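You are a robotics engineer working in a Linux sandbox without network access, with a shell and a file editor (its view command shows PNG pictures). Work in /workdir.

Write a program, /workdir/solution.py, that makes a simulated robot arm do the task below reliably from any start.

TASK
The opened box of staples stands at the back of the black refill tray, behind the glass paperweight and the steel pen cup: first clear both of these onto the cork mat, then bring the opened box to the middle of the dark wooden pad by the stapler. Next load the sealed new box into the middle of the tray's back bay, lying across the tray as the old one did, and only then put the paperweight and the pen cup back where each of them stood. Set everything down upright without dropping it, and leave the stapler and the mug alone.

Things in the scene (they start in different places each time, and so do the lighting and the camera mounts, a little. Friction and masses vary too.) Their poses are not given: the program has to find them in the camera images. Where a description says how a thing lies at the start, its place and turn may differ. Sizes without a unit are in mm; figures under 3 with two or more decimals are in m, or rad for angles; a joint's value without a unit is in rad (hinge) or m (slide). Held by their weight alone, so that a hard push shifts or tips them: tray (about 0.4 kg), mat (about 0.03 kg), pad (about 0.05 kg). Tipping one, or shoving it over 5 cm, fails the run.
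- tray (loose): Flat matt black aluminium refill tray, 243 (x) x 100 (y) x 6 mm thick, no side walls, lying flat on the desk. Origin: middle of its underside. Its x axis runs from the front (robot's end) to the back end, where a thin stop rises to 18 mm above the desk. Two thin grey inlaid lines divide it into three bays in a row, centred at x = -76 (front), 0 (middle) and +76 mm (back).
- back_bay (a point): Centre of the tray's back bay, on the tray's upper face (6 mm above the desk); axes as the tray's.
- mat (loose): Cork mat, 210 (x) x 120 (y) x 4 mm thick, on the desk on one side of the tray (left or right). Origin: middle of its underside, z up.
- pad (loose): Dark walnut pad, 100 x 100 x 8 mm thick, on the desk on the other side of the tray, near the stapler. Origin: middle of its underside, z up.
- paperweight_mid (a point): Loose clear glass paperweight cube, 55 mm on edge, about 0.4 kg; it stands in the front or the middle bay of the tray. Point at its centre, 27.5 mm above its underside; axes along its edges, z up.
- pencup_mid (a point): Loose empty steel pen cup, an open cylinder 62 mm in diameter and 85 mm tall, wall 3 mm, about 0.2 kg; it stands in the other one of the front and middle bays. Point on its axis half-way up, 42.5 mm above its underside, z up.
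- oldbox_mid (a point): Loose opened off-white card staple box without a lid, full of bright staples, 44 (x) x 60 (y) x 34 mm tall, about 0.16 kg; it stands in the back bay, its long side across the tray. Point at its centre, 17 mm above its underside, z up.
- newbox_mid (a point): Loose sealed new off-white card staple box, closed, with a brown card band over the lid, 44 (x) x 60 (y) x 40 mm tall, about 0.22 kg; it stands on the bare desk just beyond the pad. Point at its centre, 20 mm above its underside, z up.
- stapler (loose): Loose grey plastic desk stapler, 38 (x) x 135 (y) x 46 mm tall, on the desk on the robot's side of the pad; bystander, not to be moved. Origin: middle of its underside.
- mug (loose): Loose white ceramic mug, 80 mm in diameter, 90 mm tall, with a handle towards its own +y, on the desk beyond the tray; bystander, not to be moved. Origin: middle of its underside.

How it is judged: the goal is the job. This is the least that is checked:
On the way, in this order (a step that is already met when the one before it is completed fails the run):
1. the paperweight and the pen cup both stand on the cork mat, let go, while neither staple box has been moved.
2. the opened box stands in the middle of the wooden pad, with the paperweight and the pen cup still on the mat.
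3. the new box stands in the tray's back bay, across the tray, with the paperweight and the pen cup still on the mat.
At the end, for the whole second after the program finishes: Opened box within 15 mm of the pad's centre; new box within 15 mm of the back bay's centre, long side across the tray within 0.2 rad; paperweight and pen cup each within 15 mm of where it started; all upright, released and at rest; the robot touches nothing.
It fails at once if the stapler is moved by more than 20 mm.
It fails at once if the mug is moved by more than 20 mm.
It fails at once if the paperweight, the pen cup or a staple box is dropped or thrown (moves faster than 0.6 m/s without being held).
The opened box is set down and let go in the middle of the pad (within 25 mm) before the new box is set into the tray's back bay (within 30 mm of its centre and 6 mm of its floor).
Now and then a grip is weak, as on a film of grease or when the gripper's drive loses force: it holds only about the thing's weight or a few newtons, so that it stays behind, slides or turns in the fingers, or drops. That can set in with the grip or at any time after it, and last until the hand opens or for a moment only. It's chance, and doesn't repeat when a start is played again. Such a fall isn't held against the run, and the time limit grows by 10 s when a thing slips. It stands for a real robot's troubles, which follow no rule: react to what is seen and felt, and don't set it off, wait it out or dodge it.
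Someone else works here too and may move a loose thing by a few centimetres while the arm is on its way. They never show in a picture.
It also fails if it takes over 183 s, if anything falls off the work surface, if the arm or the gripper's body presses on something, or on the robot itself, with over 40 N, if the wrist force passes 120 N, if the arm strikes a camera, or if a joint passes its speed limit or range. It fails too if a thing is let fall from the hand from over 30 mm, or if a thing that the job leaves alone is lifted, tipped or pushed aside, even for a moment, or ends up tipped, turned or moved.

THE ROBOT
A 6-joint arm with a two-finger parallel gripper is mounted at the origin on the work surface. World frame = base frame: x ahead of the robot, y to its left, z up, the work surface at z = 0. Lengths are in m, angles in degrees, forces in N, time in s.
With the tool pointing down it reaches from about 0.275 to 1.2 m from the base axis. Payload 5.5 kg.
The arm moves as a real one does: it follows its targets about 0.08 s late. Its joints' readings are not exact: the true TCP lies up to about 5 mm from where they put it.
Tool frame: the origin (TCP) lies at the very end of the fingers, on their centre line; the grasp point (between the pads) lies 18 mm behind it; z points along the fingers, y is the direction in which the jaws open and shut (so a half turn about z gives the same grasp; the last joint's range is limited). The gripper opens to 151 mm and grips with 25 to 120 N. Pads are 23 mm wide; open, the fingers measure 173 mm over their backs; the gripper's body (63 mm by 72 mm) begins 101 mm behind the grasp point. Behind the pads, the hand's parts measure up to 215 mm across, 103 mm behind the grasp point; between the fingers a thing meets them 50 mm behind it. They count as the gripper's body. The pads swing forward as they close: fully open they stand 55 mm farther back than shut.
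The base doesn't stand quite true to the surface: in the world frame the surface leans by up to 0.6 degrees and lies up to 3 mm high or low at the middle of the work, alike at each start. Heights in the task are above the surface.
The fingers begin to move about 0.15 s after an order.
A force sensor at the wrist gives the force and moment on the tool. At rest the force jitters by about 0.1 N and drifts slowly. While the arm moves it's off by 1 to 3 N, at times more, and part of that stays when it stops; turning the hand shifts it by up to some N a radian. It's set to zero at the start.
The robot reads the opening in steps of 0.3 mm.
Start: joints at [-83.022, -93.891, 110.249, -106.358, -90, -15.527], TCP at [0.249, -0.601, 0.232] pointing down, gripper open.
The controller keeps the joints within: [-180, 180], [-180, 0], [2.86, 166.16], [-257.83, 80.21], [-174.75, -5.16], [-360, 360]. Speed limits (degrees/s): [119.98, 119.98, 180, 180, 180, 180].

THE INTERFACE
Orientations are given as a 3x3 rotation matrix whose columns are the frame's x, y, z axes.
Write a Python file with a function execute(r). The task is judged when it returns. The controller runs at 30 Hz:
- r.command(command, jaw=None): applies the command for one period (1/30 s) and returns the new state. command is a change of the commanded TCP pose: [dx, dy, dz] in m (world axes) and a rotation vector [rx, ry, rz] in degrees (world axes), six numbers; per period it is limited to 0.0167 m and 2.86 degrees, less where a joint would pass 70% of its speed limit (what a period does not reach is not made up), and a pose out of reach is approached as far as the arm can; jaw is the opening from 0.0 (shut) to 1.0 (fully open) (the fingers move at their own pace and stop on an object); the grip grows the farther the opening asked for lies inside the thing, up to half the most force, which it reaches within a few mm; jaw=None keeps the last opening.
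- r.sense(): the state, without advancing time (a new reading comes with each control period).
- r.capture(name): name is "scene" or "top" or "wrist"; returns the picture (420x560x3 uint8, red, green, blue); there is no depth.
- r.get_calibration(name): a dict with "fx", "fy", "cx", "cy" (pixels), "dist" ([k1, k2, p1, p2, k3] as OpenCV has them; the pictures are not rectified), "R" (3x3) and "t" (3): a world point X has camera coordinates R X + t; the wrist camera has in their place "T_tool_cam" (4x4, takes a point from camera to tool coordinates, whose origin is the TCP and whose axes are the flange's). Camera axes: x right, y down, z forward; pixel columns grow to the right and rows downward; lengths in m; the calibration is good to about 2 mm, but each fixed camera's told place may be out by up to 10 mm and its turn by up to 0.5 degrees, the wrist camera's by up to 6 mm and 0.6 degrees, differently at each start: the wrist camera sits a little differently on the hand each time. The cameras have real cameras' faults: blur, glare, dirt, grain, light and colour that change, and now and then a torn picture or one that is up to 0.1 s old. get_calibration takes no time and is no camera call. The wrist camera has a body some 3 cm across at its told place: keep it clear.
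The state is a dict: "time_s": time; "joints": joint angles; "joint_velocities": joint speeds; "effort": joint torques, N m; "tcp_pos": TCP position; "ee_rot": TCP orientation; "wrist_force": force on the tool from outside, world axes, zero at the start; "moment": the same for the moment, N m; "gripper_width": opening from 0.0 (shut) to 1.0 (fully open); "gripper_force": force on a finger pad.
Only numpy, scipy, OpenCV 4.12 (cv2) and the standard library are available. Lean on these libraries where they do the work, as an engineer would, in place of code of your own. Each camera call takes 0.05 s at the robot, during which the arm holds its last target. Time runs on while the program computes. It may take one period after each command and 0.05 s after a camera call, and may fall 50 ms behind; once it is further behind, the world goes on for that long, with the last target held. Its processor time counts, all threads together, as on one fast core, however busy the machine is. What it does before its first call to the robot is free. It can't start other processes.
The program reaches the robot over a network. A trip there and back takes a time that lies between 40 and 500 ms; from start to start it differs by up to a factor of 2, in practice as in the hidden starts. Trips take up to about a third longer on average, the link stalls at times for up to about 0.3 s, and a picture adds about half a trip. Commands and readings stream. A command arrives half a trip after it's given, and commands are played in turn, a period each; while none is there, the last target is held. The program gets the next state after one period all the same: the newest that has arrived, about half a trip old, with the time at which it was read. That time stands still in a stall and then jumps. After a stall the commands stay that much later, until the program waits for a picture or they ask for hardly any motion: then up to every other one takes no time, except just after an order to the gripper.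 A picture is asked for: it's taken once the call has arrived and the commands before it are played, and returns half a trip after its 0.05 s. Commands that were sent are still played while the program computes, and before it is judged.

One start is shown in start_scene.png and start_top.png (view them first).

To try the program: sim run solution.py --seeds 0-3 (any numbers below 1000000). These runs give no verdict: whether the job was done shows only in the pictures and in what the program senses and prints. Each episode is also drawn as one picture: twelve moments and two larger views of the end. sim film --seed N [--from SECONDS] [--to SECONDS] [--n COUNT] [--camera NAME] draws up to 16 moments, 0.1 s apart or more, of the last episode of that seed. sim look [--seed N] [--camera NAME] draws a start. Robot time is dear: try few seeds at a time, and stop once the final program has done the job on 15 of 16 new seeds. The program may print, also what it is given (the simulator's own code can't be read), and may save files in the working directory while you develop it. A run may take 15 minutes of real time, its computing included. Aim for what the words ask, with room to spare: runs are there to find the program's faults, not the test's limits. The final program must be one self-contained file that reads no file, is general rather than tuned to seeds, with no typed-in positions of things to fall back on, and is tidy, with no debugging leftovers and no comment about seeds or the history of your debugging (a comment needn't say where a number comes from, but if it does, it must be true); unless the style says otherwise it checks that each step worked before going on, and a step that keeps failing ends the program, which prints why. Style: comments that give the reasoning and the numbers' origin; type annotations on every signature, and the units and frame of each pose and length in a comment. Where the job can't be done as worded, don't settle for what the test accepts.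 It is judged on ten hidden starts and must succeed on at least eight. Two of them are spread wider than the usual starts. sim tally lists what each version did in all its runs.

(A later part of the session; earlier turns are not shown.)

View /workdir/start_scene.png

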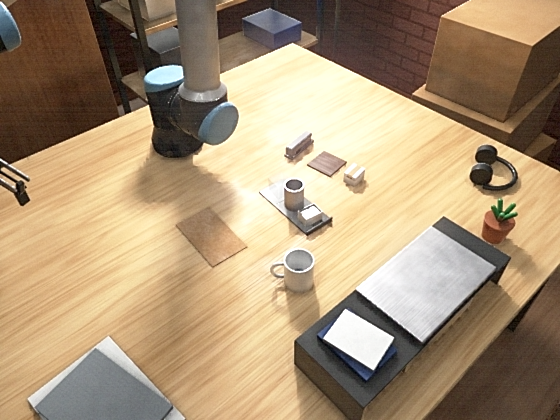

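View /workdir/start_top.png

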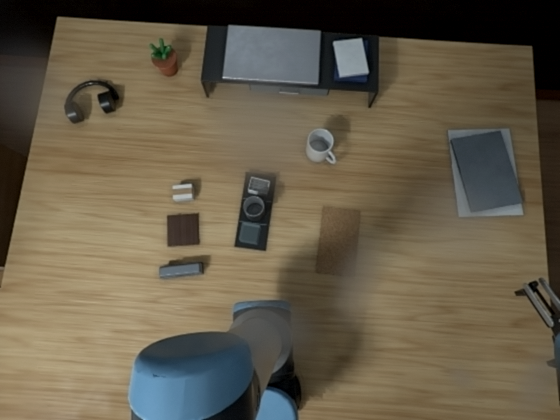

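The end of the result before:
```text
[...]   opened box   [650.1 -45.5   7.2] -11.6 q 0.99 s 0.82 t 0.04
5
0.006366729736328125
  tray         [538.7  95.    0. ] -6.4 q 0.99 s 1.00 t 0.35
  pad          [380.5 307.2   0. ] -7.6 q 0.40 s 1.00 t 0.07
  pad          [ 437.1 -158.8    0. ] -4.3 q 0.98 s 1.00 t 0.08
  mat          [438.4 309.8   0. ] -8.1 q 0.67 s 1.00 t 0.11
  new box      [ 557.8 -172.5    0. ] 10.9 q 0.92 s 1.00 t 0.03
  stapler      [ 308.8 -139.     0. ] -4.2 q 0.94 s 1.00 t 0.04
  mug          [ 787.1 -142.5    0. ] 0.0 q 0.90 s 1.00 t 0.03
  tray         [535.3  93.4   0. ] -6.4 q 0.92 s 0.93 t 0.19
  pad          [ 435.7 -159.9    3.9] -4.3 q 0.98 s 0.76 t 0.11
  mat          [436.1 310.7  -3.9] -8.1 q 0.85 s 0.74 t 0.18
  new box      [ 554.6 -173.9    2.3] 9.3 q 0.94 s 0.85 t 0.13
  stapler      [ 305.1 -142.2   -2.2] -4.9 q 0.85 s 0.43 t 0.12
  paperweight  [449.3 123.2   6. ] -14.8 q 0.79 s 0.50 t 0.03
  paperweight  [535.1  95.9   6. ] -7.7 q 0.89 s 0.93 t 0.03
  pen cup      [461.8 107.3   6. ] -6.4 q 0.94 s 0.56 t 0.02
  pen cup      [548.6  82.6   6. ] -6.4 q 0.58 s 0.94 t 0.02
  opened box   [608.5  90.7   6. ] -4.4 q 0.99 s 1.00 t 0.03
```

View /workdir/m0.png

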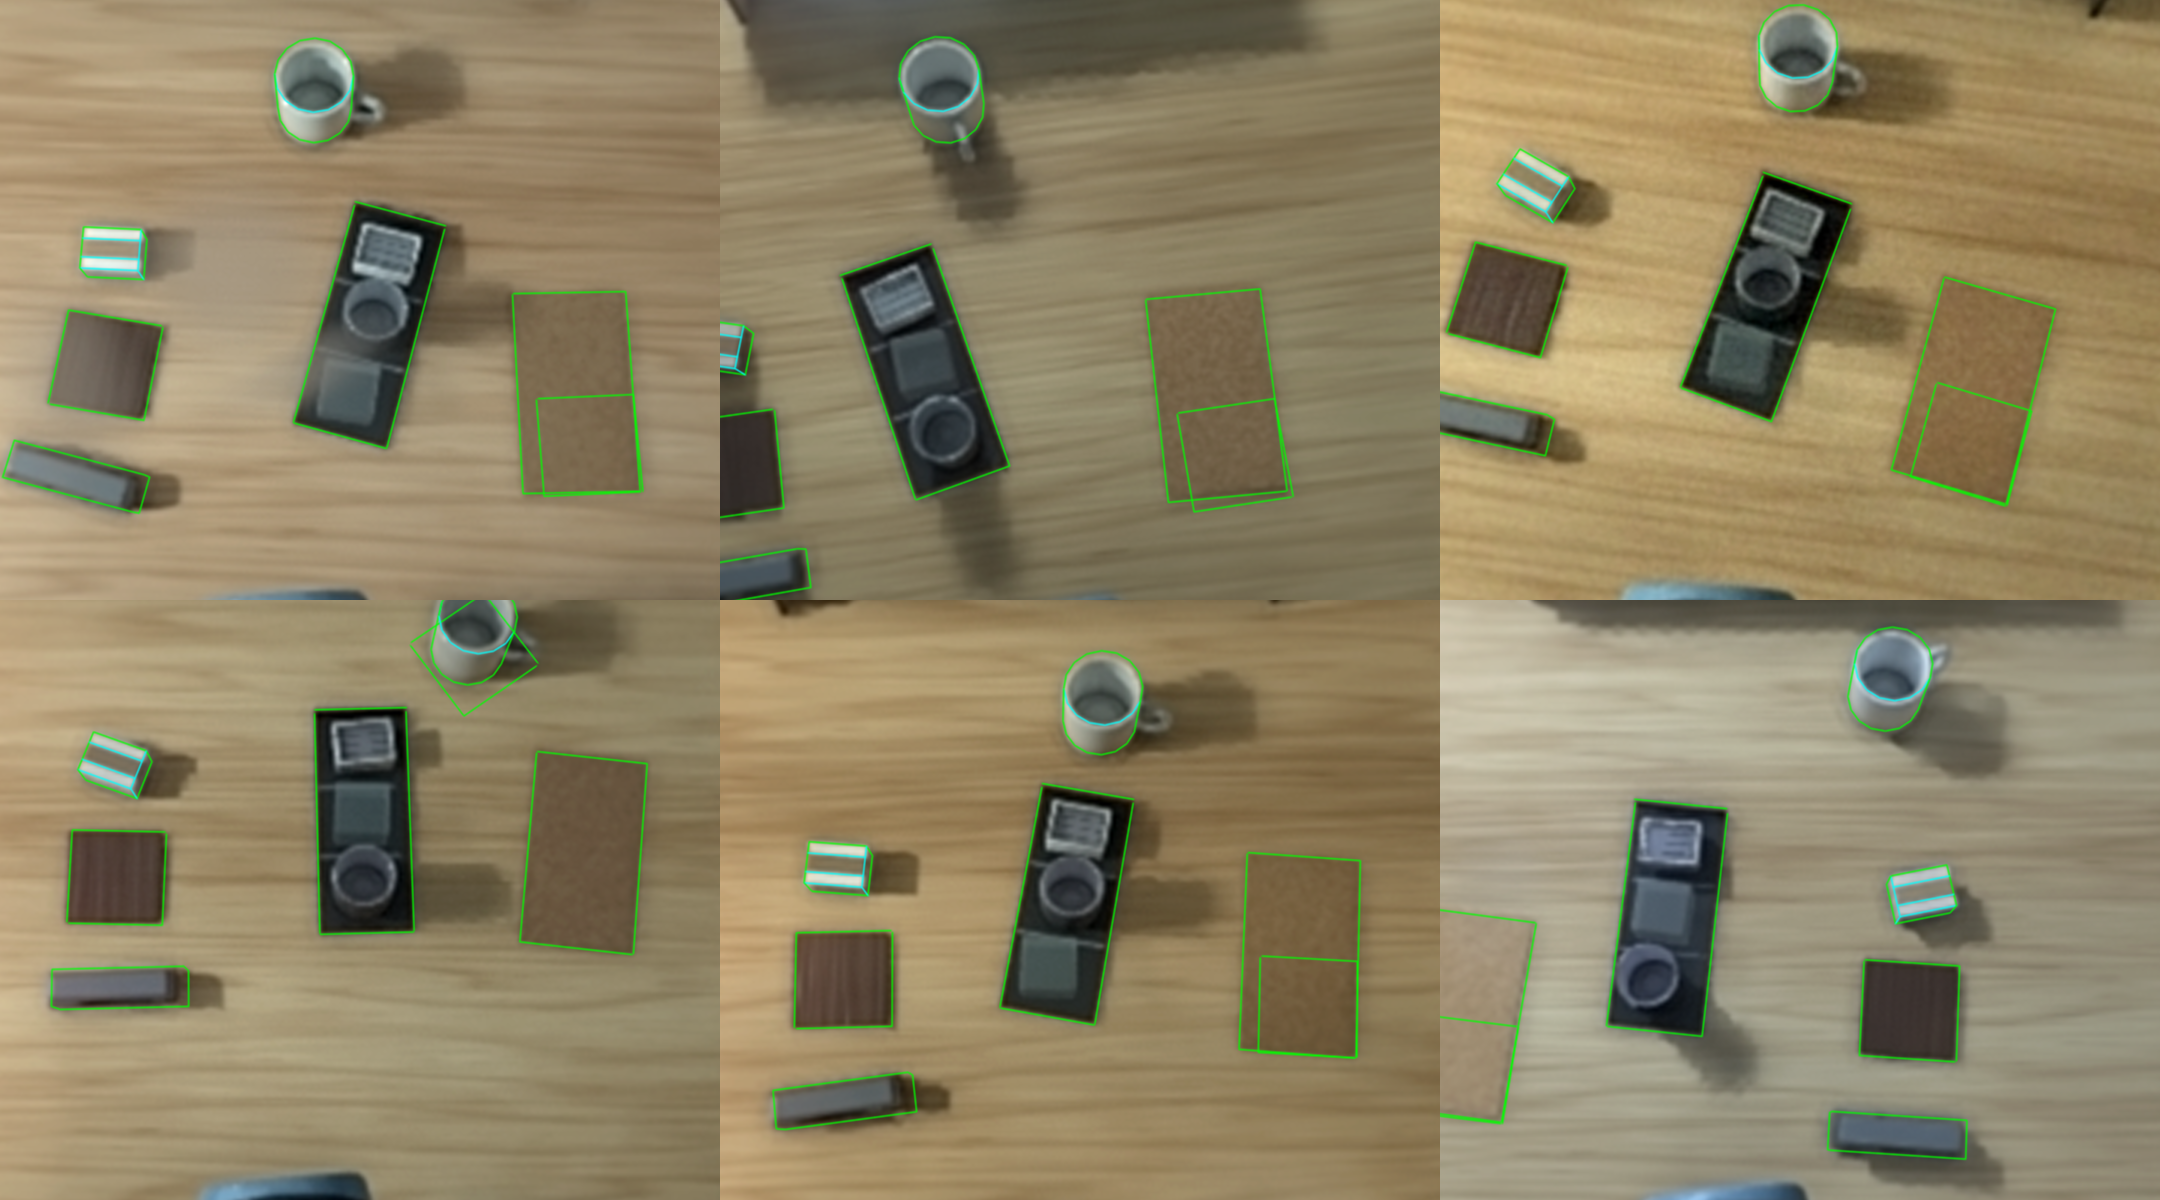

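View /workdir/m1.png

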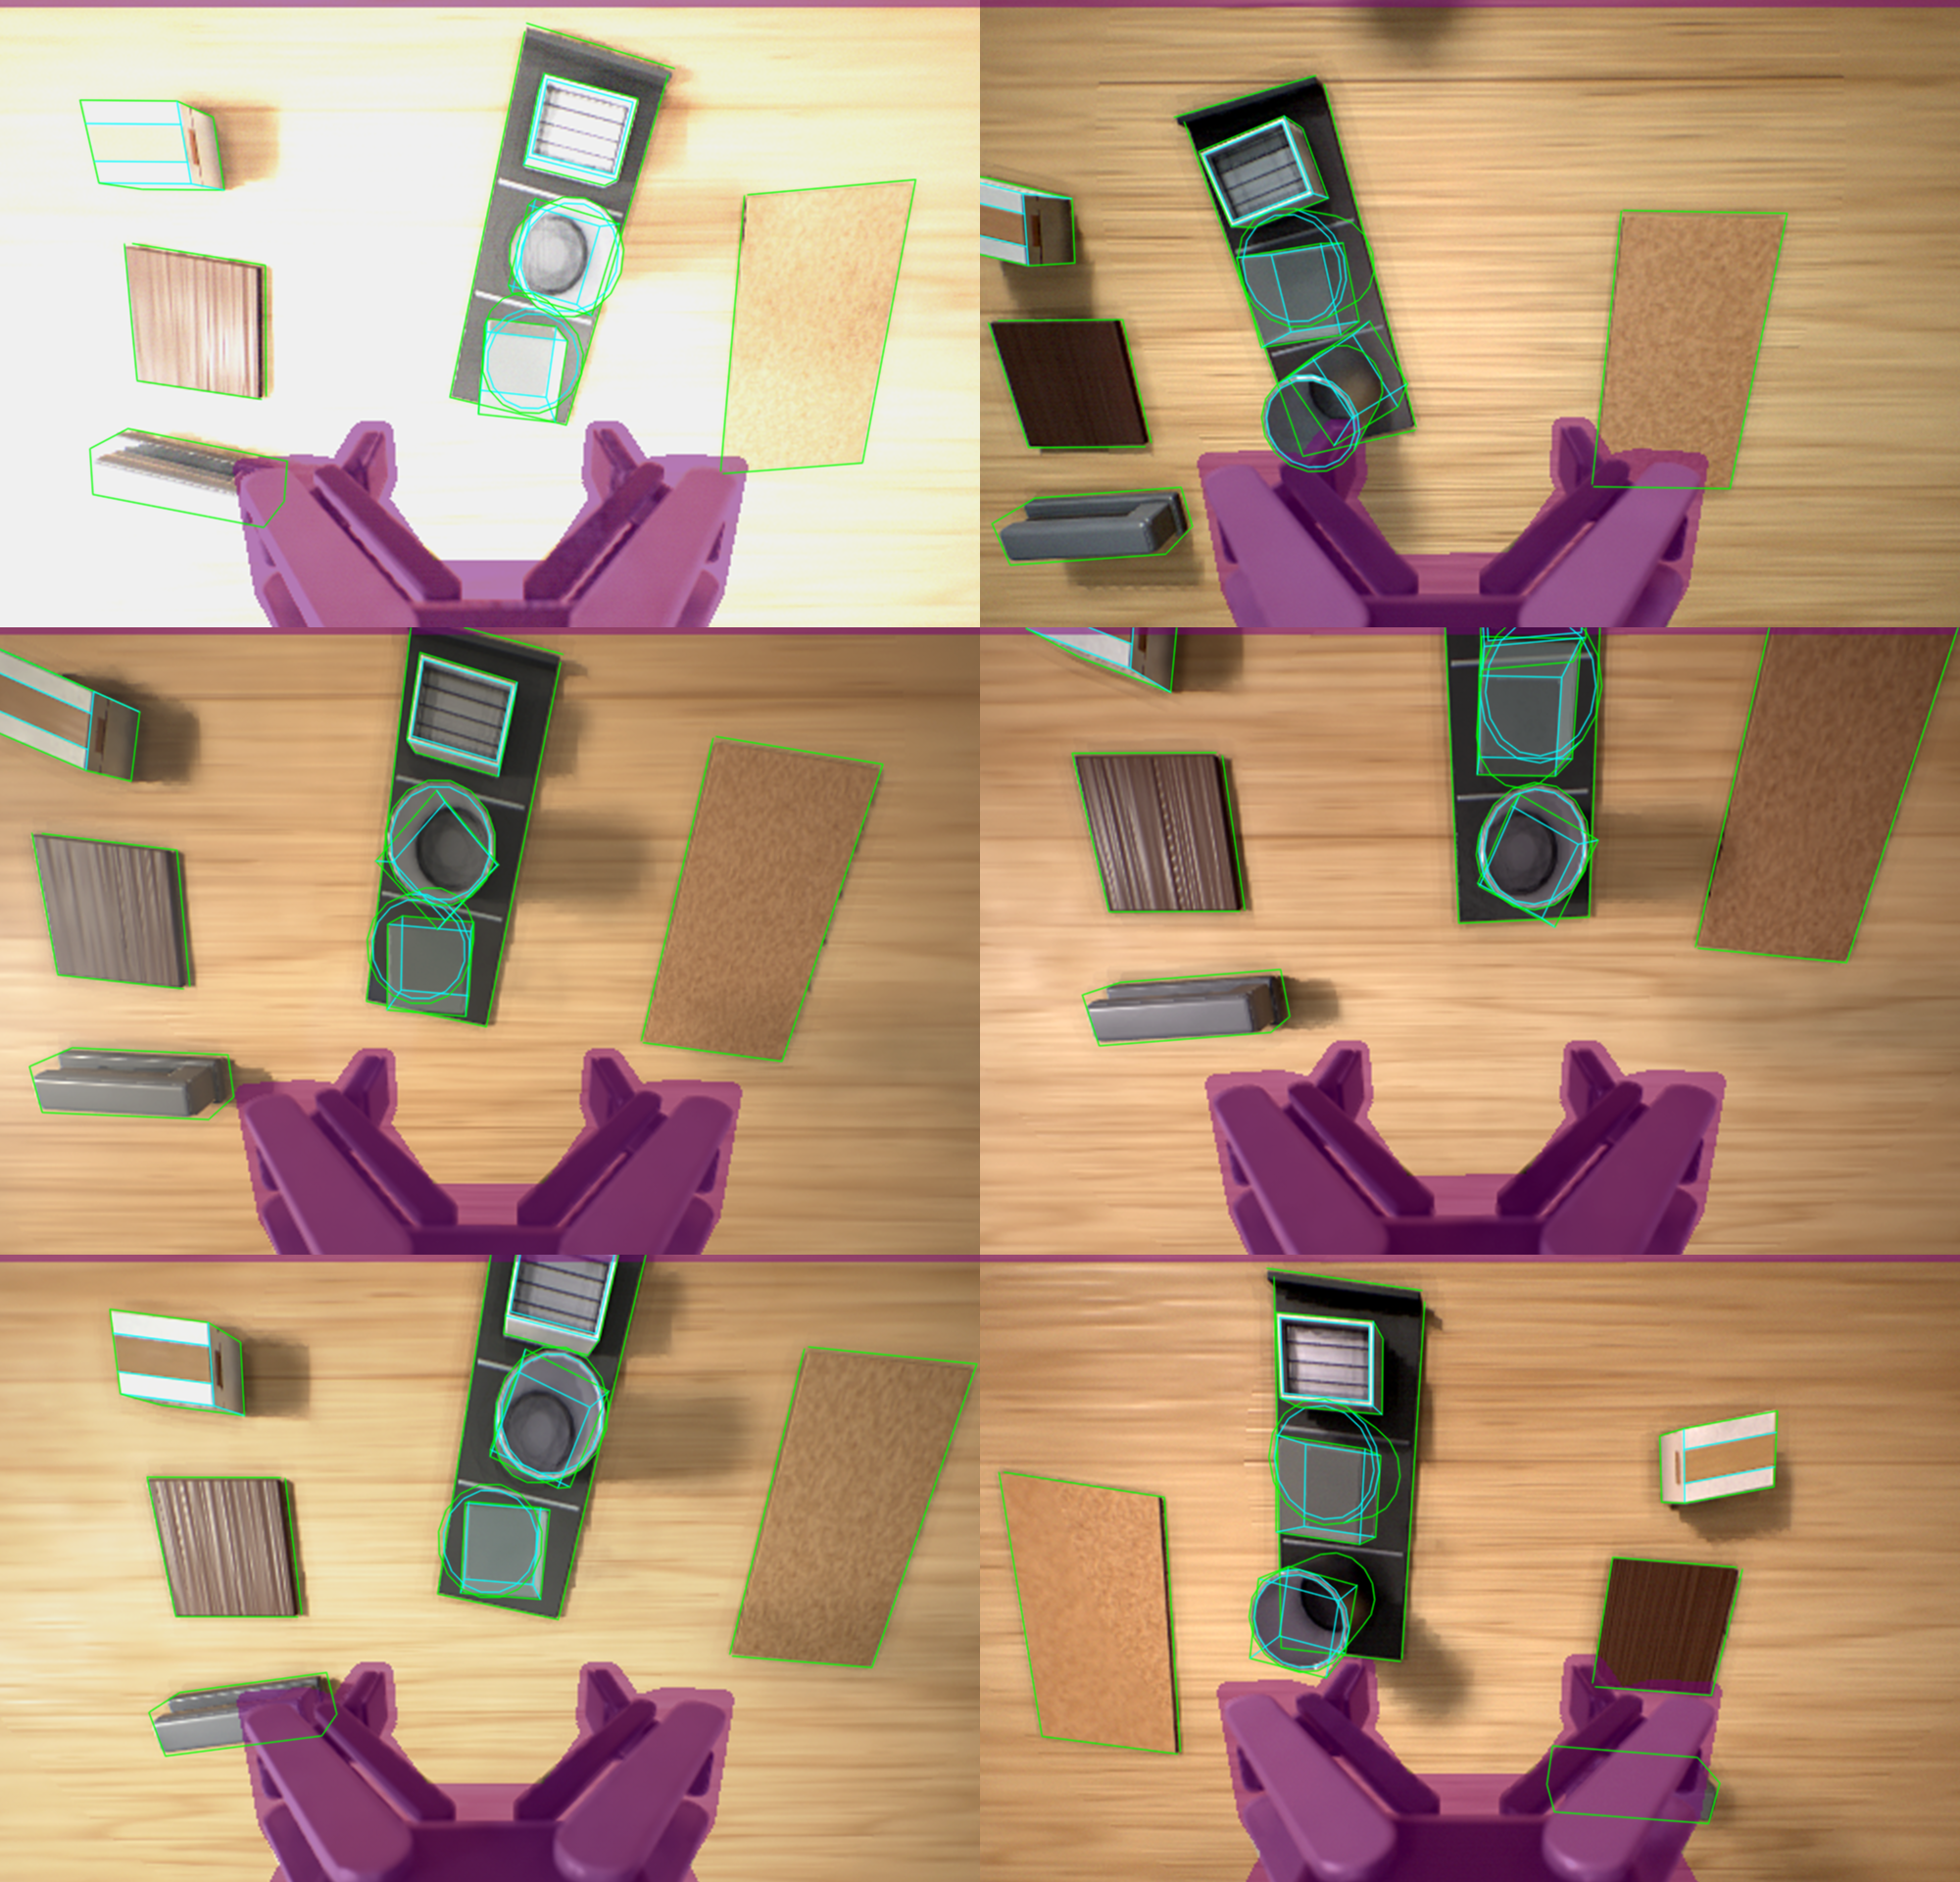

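```bash
cd /workdir; sed -i '/calibrate_wrist.dbg/d' vis.py; cat > act.py <<'E'


# ---------------------------------------------------------------- the arm
RATE = 30.0          # control periods a second
TURN_SPEED = 0.9     # rad/s, about half of what the controller allows
TRAVEL_SPEED = 0.28  # m/s
CARRY_SPEED = 0.14   # m/s, slow enough for a thing that slips out to land on its base
LIFT_SPEED = 0.08    # m/s


class Failure(Exception):
    """A step cannot be done; the message says why."""


class Arm:
    """Moves the downward-pointing hand. At yaw 0 the jaws open along world y and the camera is on the +x side."""

    def __init__(self, robot: Any) -> None:
        self.robot = robot
        self.state: State = robot.sense()
        self.goal = self.pose  # the commanded pose, which the arm's readings follow some 0.25 s late

    @property
    def pose(self) -> Array:
        x_axis = np.asarray(self.state["ee_rot"])[:, 0]
        return np.r_[self.state["tcp_pos"], np.arctan2(x_axis[1], x_axis[0])]

    @property
    def opening(self) -> float:
        """m"""
        return self.state["gripper_width"] * MAX_OPENING

    @property
    def push(self) -> float:
        """Upward force on the hand, N."""
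        return float(self.state["wrist_force"][2])

    def step(self, goal: Array, opening: float | None = None) -> None:
        """One control period towards a nearby pose, optionally ordering an opening (m)."""
        d = goal - self.goal
        self.goal = goal.copy()
        self.state = self.robot.command([*d[:3], 0.0, 0.0, np.degrees(d[3])],
                                        None if opening is None else opening / MAX_OPENING)

    def wait(self, until: Callable[[], bool], timeout: float) -> bool:
        for _ in range(int(timeout * RATE)):
            if until():
                return True
            self.step(self.goal)
        return False

    def move(self, waypoints: Sequence[Array], speed: float, opening: float | None = None,
             stop: Callable[[], bool] = lambda: False) -> bool:
        """Glide through poses at a speed (m/s) and come to rest; False if `stop` cut the move short."""
        path = np.array([self.goal, *waypoints])
        legs = np.diff(path, axis=0)
        periods = RATE * np.maximum(np.linalg.norm(legs[:, :3], axis=1) / speed, abs(legs[:, 3]) / TURN_SPEED)
        clock = np.r_[0, np.cumsum(periods + 1e-6)]
        # Constant speed smoothed over 0.4 s: gentle starts and stops, corners cut by a few mm.
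        window = np.hanning(15)[1:-1]
        ticks = np.arange(1 - len(window), clock[-1] + len(window))
        track = np.transpose([np.convolve(np.interp(ticks, clock, column), window / window.sum(), "valid")
                              for column in path.T])
        for goal in track:
            self.step(goal, opening)
            opening = None
            if stop():
                self.settle()
                return False
        self.settle()
        return not stop()

    def settle(self) -> None:
        """Wait until the readings show the arm at its goal and at rest."""
        def there() -> bool:
            error = self.pose - self.goal
            return np.linalg.norm(error[:3]) < 0.0003 and abs(wrap(error[3], 2 * np.pi)) < 0.003
        if not self.wait(there, 1.5):
            # The controller left out part of a command, so the goal must follow the arm.
            self.goal = self.pose

    def set_opening(self, opening: float) -> None:
        self.step(self.goal, opening)
        if not self.wait(lambda: abs(self.opening - opening) < 0.002, 2.5):
            raise Failure("the fingers do not reach the opening asked for")

    def feel_down(self, lowest: float, threshold: float = 5.0) -> bool:
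        """Creep down until the upward force has grown by `threshold` N; False if TCP height `lowest` (m) is reached."""
        before = self.push
        while self.goal[2] > lowest:
            if self.push - before > threshold:
                return True
            # Never command more than 2 mm ahead of the last reading, however late that is.
            self.step(self.goal - [0, 0, 0.0003 * (self.pose[2] - self.goal[2] < 0.002), 0])
        self.settle()
        return self.push - before > threshold


class Eyes:
    """Takes pictures and turns them into views."""

    def __init__(self, arm: Arm) -> None:
        self.arm = arm
        self.lens = arm.robot.get_calibration("wrist")
        self.camera_to_tool = np.array(self.lens["T_tool_cam"], float)

    def capture(self, name: str) -> Array:
        picture = self.arm.robot.capture(name)
        self.arm.state = self.arm.robot.sense()
        return picture

    def top(self) -> View:
        lens = self.arm.robot.get_calibration("top")
        return View(self.capture("top"), lens, matrix4(np.array(lens["R"]), np.array(lens["t"])))

    def calibrate(self) -> None:
        for _ in range(3):
            pictures = [self.capture("wrist") for _ in range(2)]
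            self.camera_to_tool, quality = calibrate_wrist(pictures, self.lens, self.arm.opening)
            if quality > 0.75:
                return
        raise Failure("the wrist camera does not show the fingertips")

    def wrist(self) -> View:
        picture = self.capture("wrist")
        tool = matrix4(np.array(self.arm.state["ee_rot"]), np.array(self.arm.state["tcp_pos"]))
        view = View(picture, self.lens, np.linalg.inv(tool @ self.camera_to_tool))
        for body in hand_bodies(self.arm.opening):
            view.cover(body @ tool[:3, :3].T + tool[:3, 3])
        return view
E
cat > exp.py <<'E'

def execute(r):
    arm=Arm(r);eyes=Eyes(arm);top=eyes.top();eyes.calibrate()
    tp=locate(TRAY,[top],np.array([.6,0,0,0]),(.22,.25),.8).pose
    ps=[locate(PAD,[top],np.array([tp[0],tp[1]+k*.27,0,0]),(.17,.14),1) for k in (1,-1)]
    k=1 if ps[0].quality>ps[1].quality else -1
    mat=locate(MAT,[top],np.array([tp[0],tp[1]-k*.27,0,0]),(.17,.14),.7).pose
    vs=[]
    for dy in (-.08,.08):
        arm.move([np.array([tp[0]-.04,tp[1]+dy,.17,0])],TRAVEL_SPEED,0.1);vs.append(eyes.wrist())
    tp=locate(TRAY,vs,tp,(.03,.03),.1,.01).pose;print('tray',tp)
    F={(sh,bx):locate(sh,vs,np.r_[tp[:2]+turn(tp[3])@[bx,0],tp[2]+.006,tp[3]],(.02,.025),1) for sh in (CUBE,CUP) for bx in (-.076,0)}
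    b=max(((-.076,0),(0,-.076)),key=lambda b:F[CUP,b[0]].quality+F[CUBE,b[1]].quality)
    for sh,bx,w,ov,sq in ((CUP,b[0],.062,.036,.008),(CUBE,b[1],.055,.032,.008)):
        p=F[sh,bx].pose
        arm.move([np.r_[p[:2],.115,p[3]]],TRAVEL_SPEED,.1)
        f=locate(sh,[eyes.wrist()],p,(.01,.01),.1);print(sh.name,p,f);p=f.pose
        z=p[2]+sh.height-ov-pad_retreat(w)
        arm.move([np.r_[p[:2],z,p[3]]],LIFT_SPEED)
        print(locate(sh,[eyes.wrist()],p,(.01,.01),.1))
        for d in (0.001,.002,.003,.005,.008):
            arm.step(arm.goal,w-d);arm.wait(lambda:False,.7);print(d,arm.opening,arm.state['gripper_force'],arm.state['wrist_force'])
        eyes.wrist()
        arm.move([arm.goal+[0,0,.05,0]],LIFT_SPEED);print(arm.state['wrist_force']);eyes.wrist()
        d=np.r_[mat[:2]+turn(mat[3])@[.05 if bx==0 else -.05,0],arm.goal[2],p[3]]
        arm.move([np.r_[p[:2]+turn(tp[3])@[0,-k*.1],d[2:]],d],CARRY_SPEED)
        f=locate(MAT,[eyes.wrist()],mat,(.05,.05),.2);print(f)
        arm.move([np.r_[d[:2],z+.008,d[3]]],LIFT_SPEED)
        print('touch',arm.feel_down(z-.012),arm.pose[2]-(z-.002),arm.push)
        for i in range(12):
            arm.step(arm.goal);print(' ',arm.state['time_s'],round((arm.goal[2]-z+.002)*1e3,2),round((arm.pose[2]-z+.002)*1e3,2),round(arm.push,1),round(arm.state['gripper_force'],1),round(arm.opening*1e3,1))
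        arm.set_opening(.095)
        arm.move([np.r_[d[:2],.115,d[3]]],.15)
        print(d,locate(sh,[eyes.wrist()],np.r_[d[:2],tp[2]+.004,d[3]],(.05,.05),.4))
    for o in ((-.05,0,0,0),(0,.06,.05,0)):
        arm.move([arm.goal+o],.2);eyes.wrist()
E
cat > rec.py <<'E'

# ---- development recorder
import pickle as _pk
_execute=execute
class _Rec:
    def __init__(s,r): s.r=r;s.pics=[];s.tr=[]
    def sense(s): return s.r.sense()
    def get_calibration(s,n): return s.r.get_calibration(n)
    def command(s,c,jaw=None):
        st=s.r.command(c,jaw);s.tr.append((list(c),jaw,st));return st
    def capture(s,n):
        im=s.r.capture(n);s.pics.append((n,im,s.r.sense()));return im
_fits=[];_locate=locate
def locate(shape,views,guess,*a,**k):
    f=_locate(shape,views,guess,*a,**k)
    _fits.append((shape.name,[([i for i,p in enumerate(_R.pics) if p[1] is v.picture][0],v.world_to_camera,np.packbits(v.clear)) for v in views],np.array(guess),a,f.pose.copy(),f.quality,f.sight));return f
def execute(r):
    global _R
    np.set_printoptions(precision=4,suppress=True,linewidth=150)
    _R=_Rec(r);cal={n:r.get_calibration(n) for n in ('top','scene','wrist')}
    try: _execute(_R)
    finally:
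        k=int(abs(cal['top']['t'][0])*1e6);print('REC',k)
        _pk.dump((cal,_R.pics,_R.tr,_fits),open(f'd/rec_{k}.pk','wb'))
E
cat > go.sh <<'E'
#!/bin/bash
# go.sh file seeds : run with recorder
cat $1 rec.py > dev.py
sim run dev.py --seeds $2 | tee out.txt | grep -v -e '^    REC' -e drawn
awk '/^seed [0-9]+:/{s=$2; sub(":","",s)} /^    REC/{system("mv d/rec_"$2".pk d/r"s".pk")}' out.txt
E
chmod +x go.sh; cat vis.py act.py exp.py > e1.py; ./go.sh e1.py 0-1
```

```text
seed 0: ran (46.32 s, 1.19 s of it while the program computed)
  peaks (forces smoothed over 0.04 s; joint_speed as a share of its limit): {'wrist_N': 27.32, 'joint_speed': 0.27}
  printed:
    tray [ 0.5317 -0.0447 -0.0016 -0.2339]
    pen cup [ 0.5302 -0.0461  0.0044 -0.2339] Fit(pose=array([ 0.5311, -0.0468,  0.0044, -0.2339]), quality=0.9422735639415426, sight=1.0)
    Fit(pose=array([ 0.5311, -0.047 ,  0.0044, -0.2339]), quality=0.9053265502738244, sight=1.0)
    0.001 0.0609457228116711 0.0 [-1.0815 -0.3596  0.0788]
    0.002 0.06042703580901857 11.643858769693907 [-1.0644 -0.3439  1.332 ]
    0.003 0.05990834880636605 33.716078354918864 [-0.8727 -0.1057  2.9557]
    0.005 0.05938966180371353 63.84980351664126 [-0.6198  0.0078  4.5154]
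    0.008 0.05938966180371353 63.849024118389934 [-0.587  -0.1031  4.6052]
    [-1.4328 -0.1895 -2.4046]
    Fit(pose=array([ 0.4679, -0.256 ,  0.    ,  0.0763]), quality=0.8121862278228097, sight=0.44050899180134306)
    touch True 0.0012463914370328608 7.748631727773019
      19.6833 -0.5 1.21 11.9 65.0 59.4
      19.725 -0.5 1.15 17.4 65.4 59.4
      19.75 -0.5 1.11 20.3 65.7 59.4
      19.775 -0.5 1.08 23.3 65.9 59.4
      19.8167 -0.5 1.07 24.6 66.0 59.4
      19.8583 -0.5 1.07 24.2 66.0 59.4
      19.8833 -0.5 1.08 23.9 66.0 59.4
      19.9167 -0.5 1.08 23.6 66.0 59.4
      19.95 -0.5 1.08 23.7 66.0 59.4
      19.975 -0.5 1.08 23.4 66.0 59.4
      20.0167 -0.5 1.08 23.4 66.0 59.4
      20.05 -0.5 1.08 23.3 66.0 59.4
    [ 0.5231 -0.2592  0.0971 -0.2339] Fit(pose=array([ 0.5236, -0.2592,  0.0024, -0.2339]), quality=0.9461176487943972, sight=1.0)
    paperweight [ 0.4776 -0.0254  0.0044 -0.1737] Fit(pose=array([ 0.4697, -0.0254,  0.0044, -0.1755]), quality=0.6460319064261046, sight=1.0)
    Fit(pose=array([ 0.4559, -0.0231,  0.0044, -0.1515]), quality=0.8385256488687639, sight=0.9498428161566986)
    0.001 0.05498082228116711 32.773676182259806 [-1.4594 -0.0932  4.2807]
    0.002 0.05446213527851459 50.82408484315522 [-1.9394  0.2042  6.9687]
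    0.003 0.054202791777188335 60.65183202317854 [-2.0719  0.4683  7.7583]
    0.005 0.054202791777188335 60.6519192576577 [-2.0307  0.1544  7.8366]
    0.008 0.054202791777188335 60.65159511603962 [-1.9246  0.2908  7.8035]
    [-1.0235 -0.2935 -5.0063]
    Fit(pose=array([ 0.468 , -0.259 ,  0.    ,  0.0824]), quality=0.6626484709490549, sight=0.841665806673638)
    touch True 0.0014219730532268118 12.672098386161485
      38.9667 0.1 1.42 13.3 64.4 54.2
      38.9833 0.1 1.42 13.9 64.5 54.2
      39.0333 0.1 1.39 17.0 64.8 54.2
      39.0667 0.1 1.33 23.1 65.3 54.2
      39.0833 0.1 1.31 25.0 65.5 54.2
      39.1333 0.1 1.31 25.4 65.6 54.2
      39.1583 0.1 1.31 25.8 65.6 54.2
      39.2 0.1 1.32 25.3 65.6 54.2
      39.225 0.1 1.31 25.4 65.6 54.2
      39.25 0.1 1.31 25.3 65.6 54.2
      39.3 0.1 1.32 25.2 65.6 54.2
      39.3333 0.1 1.32 25.2 65.6 54.2
    [ 0.4232 -0.2632  0.0721 -0.1755] Fit(pose=array([ 0.4099, -0.2611,  0.0024, -0.1246]), quality=0.7837141574384979, sight=1.0)
seed 1: ran (46.86 s, 1.28 s of it while the program computed)
  peaks (forces smoothed over 0.04 s; joint_speed as a share of its limit): {'wrist_N': 56.04, 'joint_speed': 0.33}
  printed:
    tray [0.5073 0.1156 0.     0.2304]
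    pen cup [0.4355 0.0969 0.006  0.2304] Fit(pose=array([0.4356, 0.0975, 0.006 , 0.2304]), quality=0.8493343217306433, sight=1.0)
    Fit(pose=array([0.4358, 0.0978, 0.006 , 0.2304]), quality=0.854093003054439, sight=1.0)
    0.001 0.06120506631299735 9.593011268880218 [-0.38    1.0495  2.5672]
    0.002 0.06068637931034483 26.691466805092347 [-0.7397  1.1749  4.813 ]
    0.003 0.06016769230769231 45.45026357789355 [-1.2058  1.4839  7.034 ]
    0.005 0.05990834880636605 62.73760499001696 [-0.8037  1.5719  8.1518]
    0.008 0.05990834880636605 62.73857240510324 [-0.7685  1.6494  8.0078]
    [ 0.2354  1.2734 -1.9328]
    Fit(pose=array([ 0.4476, -0.1765,  0.    , -0.0242]), quality=0.690079332555633, sight=0.8846110728188109)
    touch True 0.0015532477320090304 10.361232479491065
      20.6083 -0.5 1.49 17.5 65.4 59.6
      20.6583 -0.5 1.4 27.9 66.2 59.6
      20.675 -0.5 1.37 31.4 66.4 59.6
      20.7083 -0.5 1.32 38.1 67.0 59.6
      20.75 -0.5 1.24 46.6 67.7 59.6
      20.7917 -0.5 1.21 51.8 68.1 59.6
      20.825 -0.5 1.21 52.7 68.1 59.6
      20.8583 -0.5 1.22 51.7 68.0 59.6
      20.8833 -0.5 1.22 51.9 68.0 59.6
      20.9167 -0.5 1.22 51.7 68.1 59.6
      20.95 -0.5 1.22 51.5 68.1 59.6
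      20.9833 -0.5 1.22 51.6 68.1 59.6
    [ 0.3937 -0.164   0.0987  0.2304] Fit(pose=array([ 0.3938, -0.1653,  0.004 ,  0.2304]), quality=0.9491403160519729, sight=1.0)
    paperweight [0.5079 0.1115 0.006  0.1452] Fit(pose=array([0.5079, 0.1121, 0.006 , 0.1291]), quality=0.8476445988163577, sight=1.0)
    Fit(pose=array([0.508 , 0.1125, 0.006 , 0.1211]), quality=0.7928502213217921, sight=1.0)
    0.001 0.054721478779840856 22.82675564289093 [0.1791 1.5076 2.7741]
    0.002 0.054202791777188335 42.57324278354645 [-0.0835  1.2353  4.6207]
    0.003 0.053684104774535814 61.471441984176636 [-0.2188  1.2057  6.4244]
    0.005 0.053684104774535814 61.47238612174988 [-0.2969  1.318   6.3691]
    0.008 0.053684104774535814 61.47208213806152 [-0.1647  1.2928  6.4298]
    [ 0.3202  0.8564 -4.0188]
    Fit(pose=array([ 0.4544, -0.1796,  0.    ,  0.0028]), quality=0.7359676270309022, sight=0.48579671917656775)
    touch True 0.0016338219257410781 4.8707195379793005
      39.1917 0.7 1.64 4.6 64.1 53.7
      39.225 0.7 1.64 4.7 64.1 53.7
      39.2667 0.7 1.63 4.7 64.1 53.7
      39.3 0.7 1.59 8.9 64.4 53.7
      39.3333 0.7 1.54 13.5 64.9 53.7
      39.3667 0.7 1.53 14.7 65.0 53.7
      39.3917 0.7 1.53 15.2 65.1 53.7
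      39.4333 0.7 1.53 15.0 65.1 53.7
      39.4667 0.7 1.53 15.2 65.1 53.7
      39.5 0.7 1.53 15.1 65.1 53.7
      39.5333 0.7 1.53 15.0 65.1 53.7
      39.5667 0.7 1.53 14.9 65.1 53.7
    [ 0.4937 -0.1671  0.0737  0.1291] Fit(pose=array([ 0.4939, -0.1673,  0.004 ,  0.1213]), quality=0.9087849004114578, sight=1.0)
2 run
```

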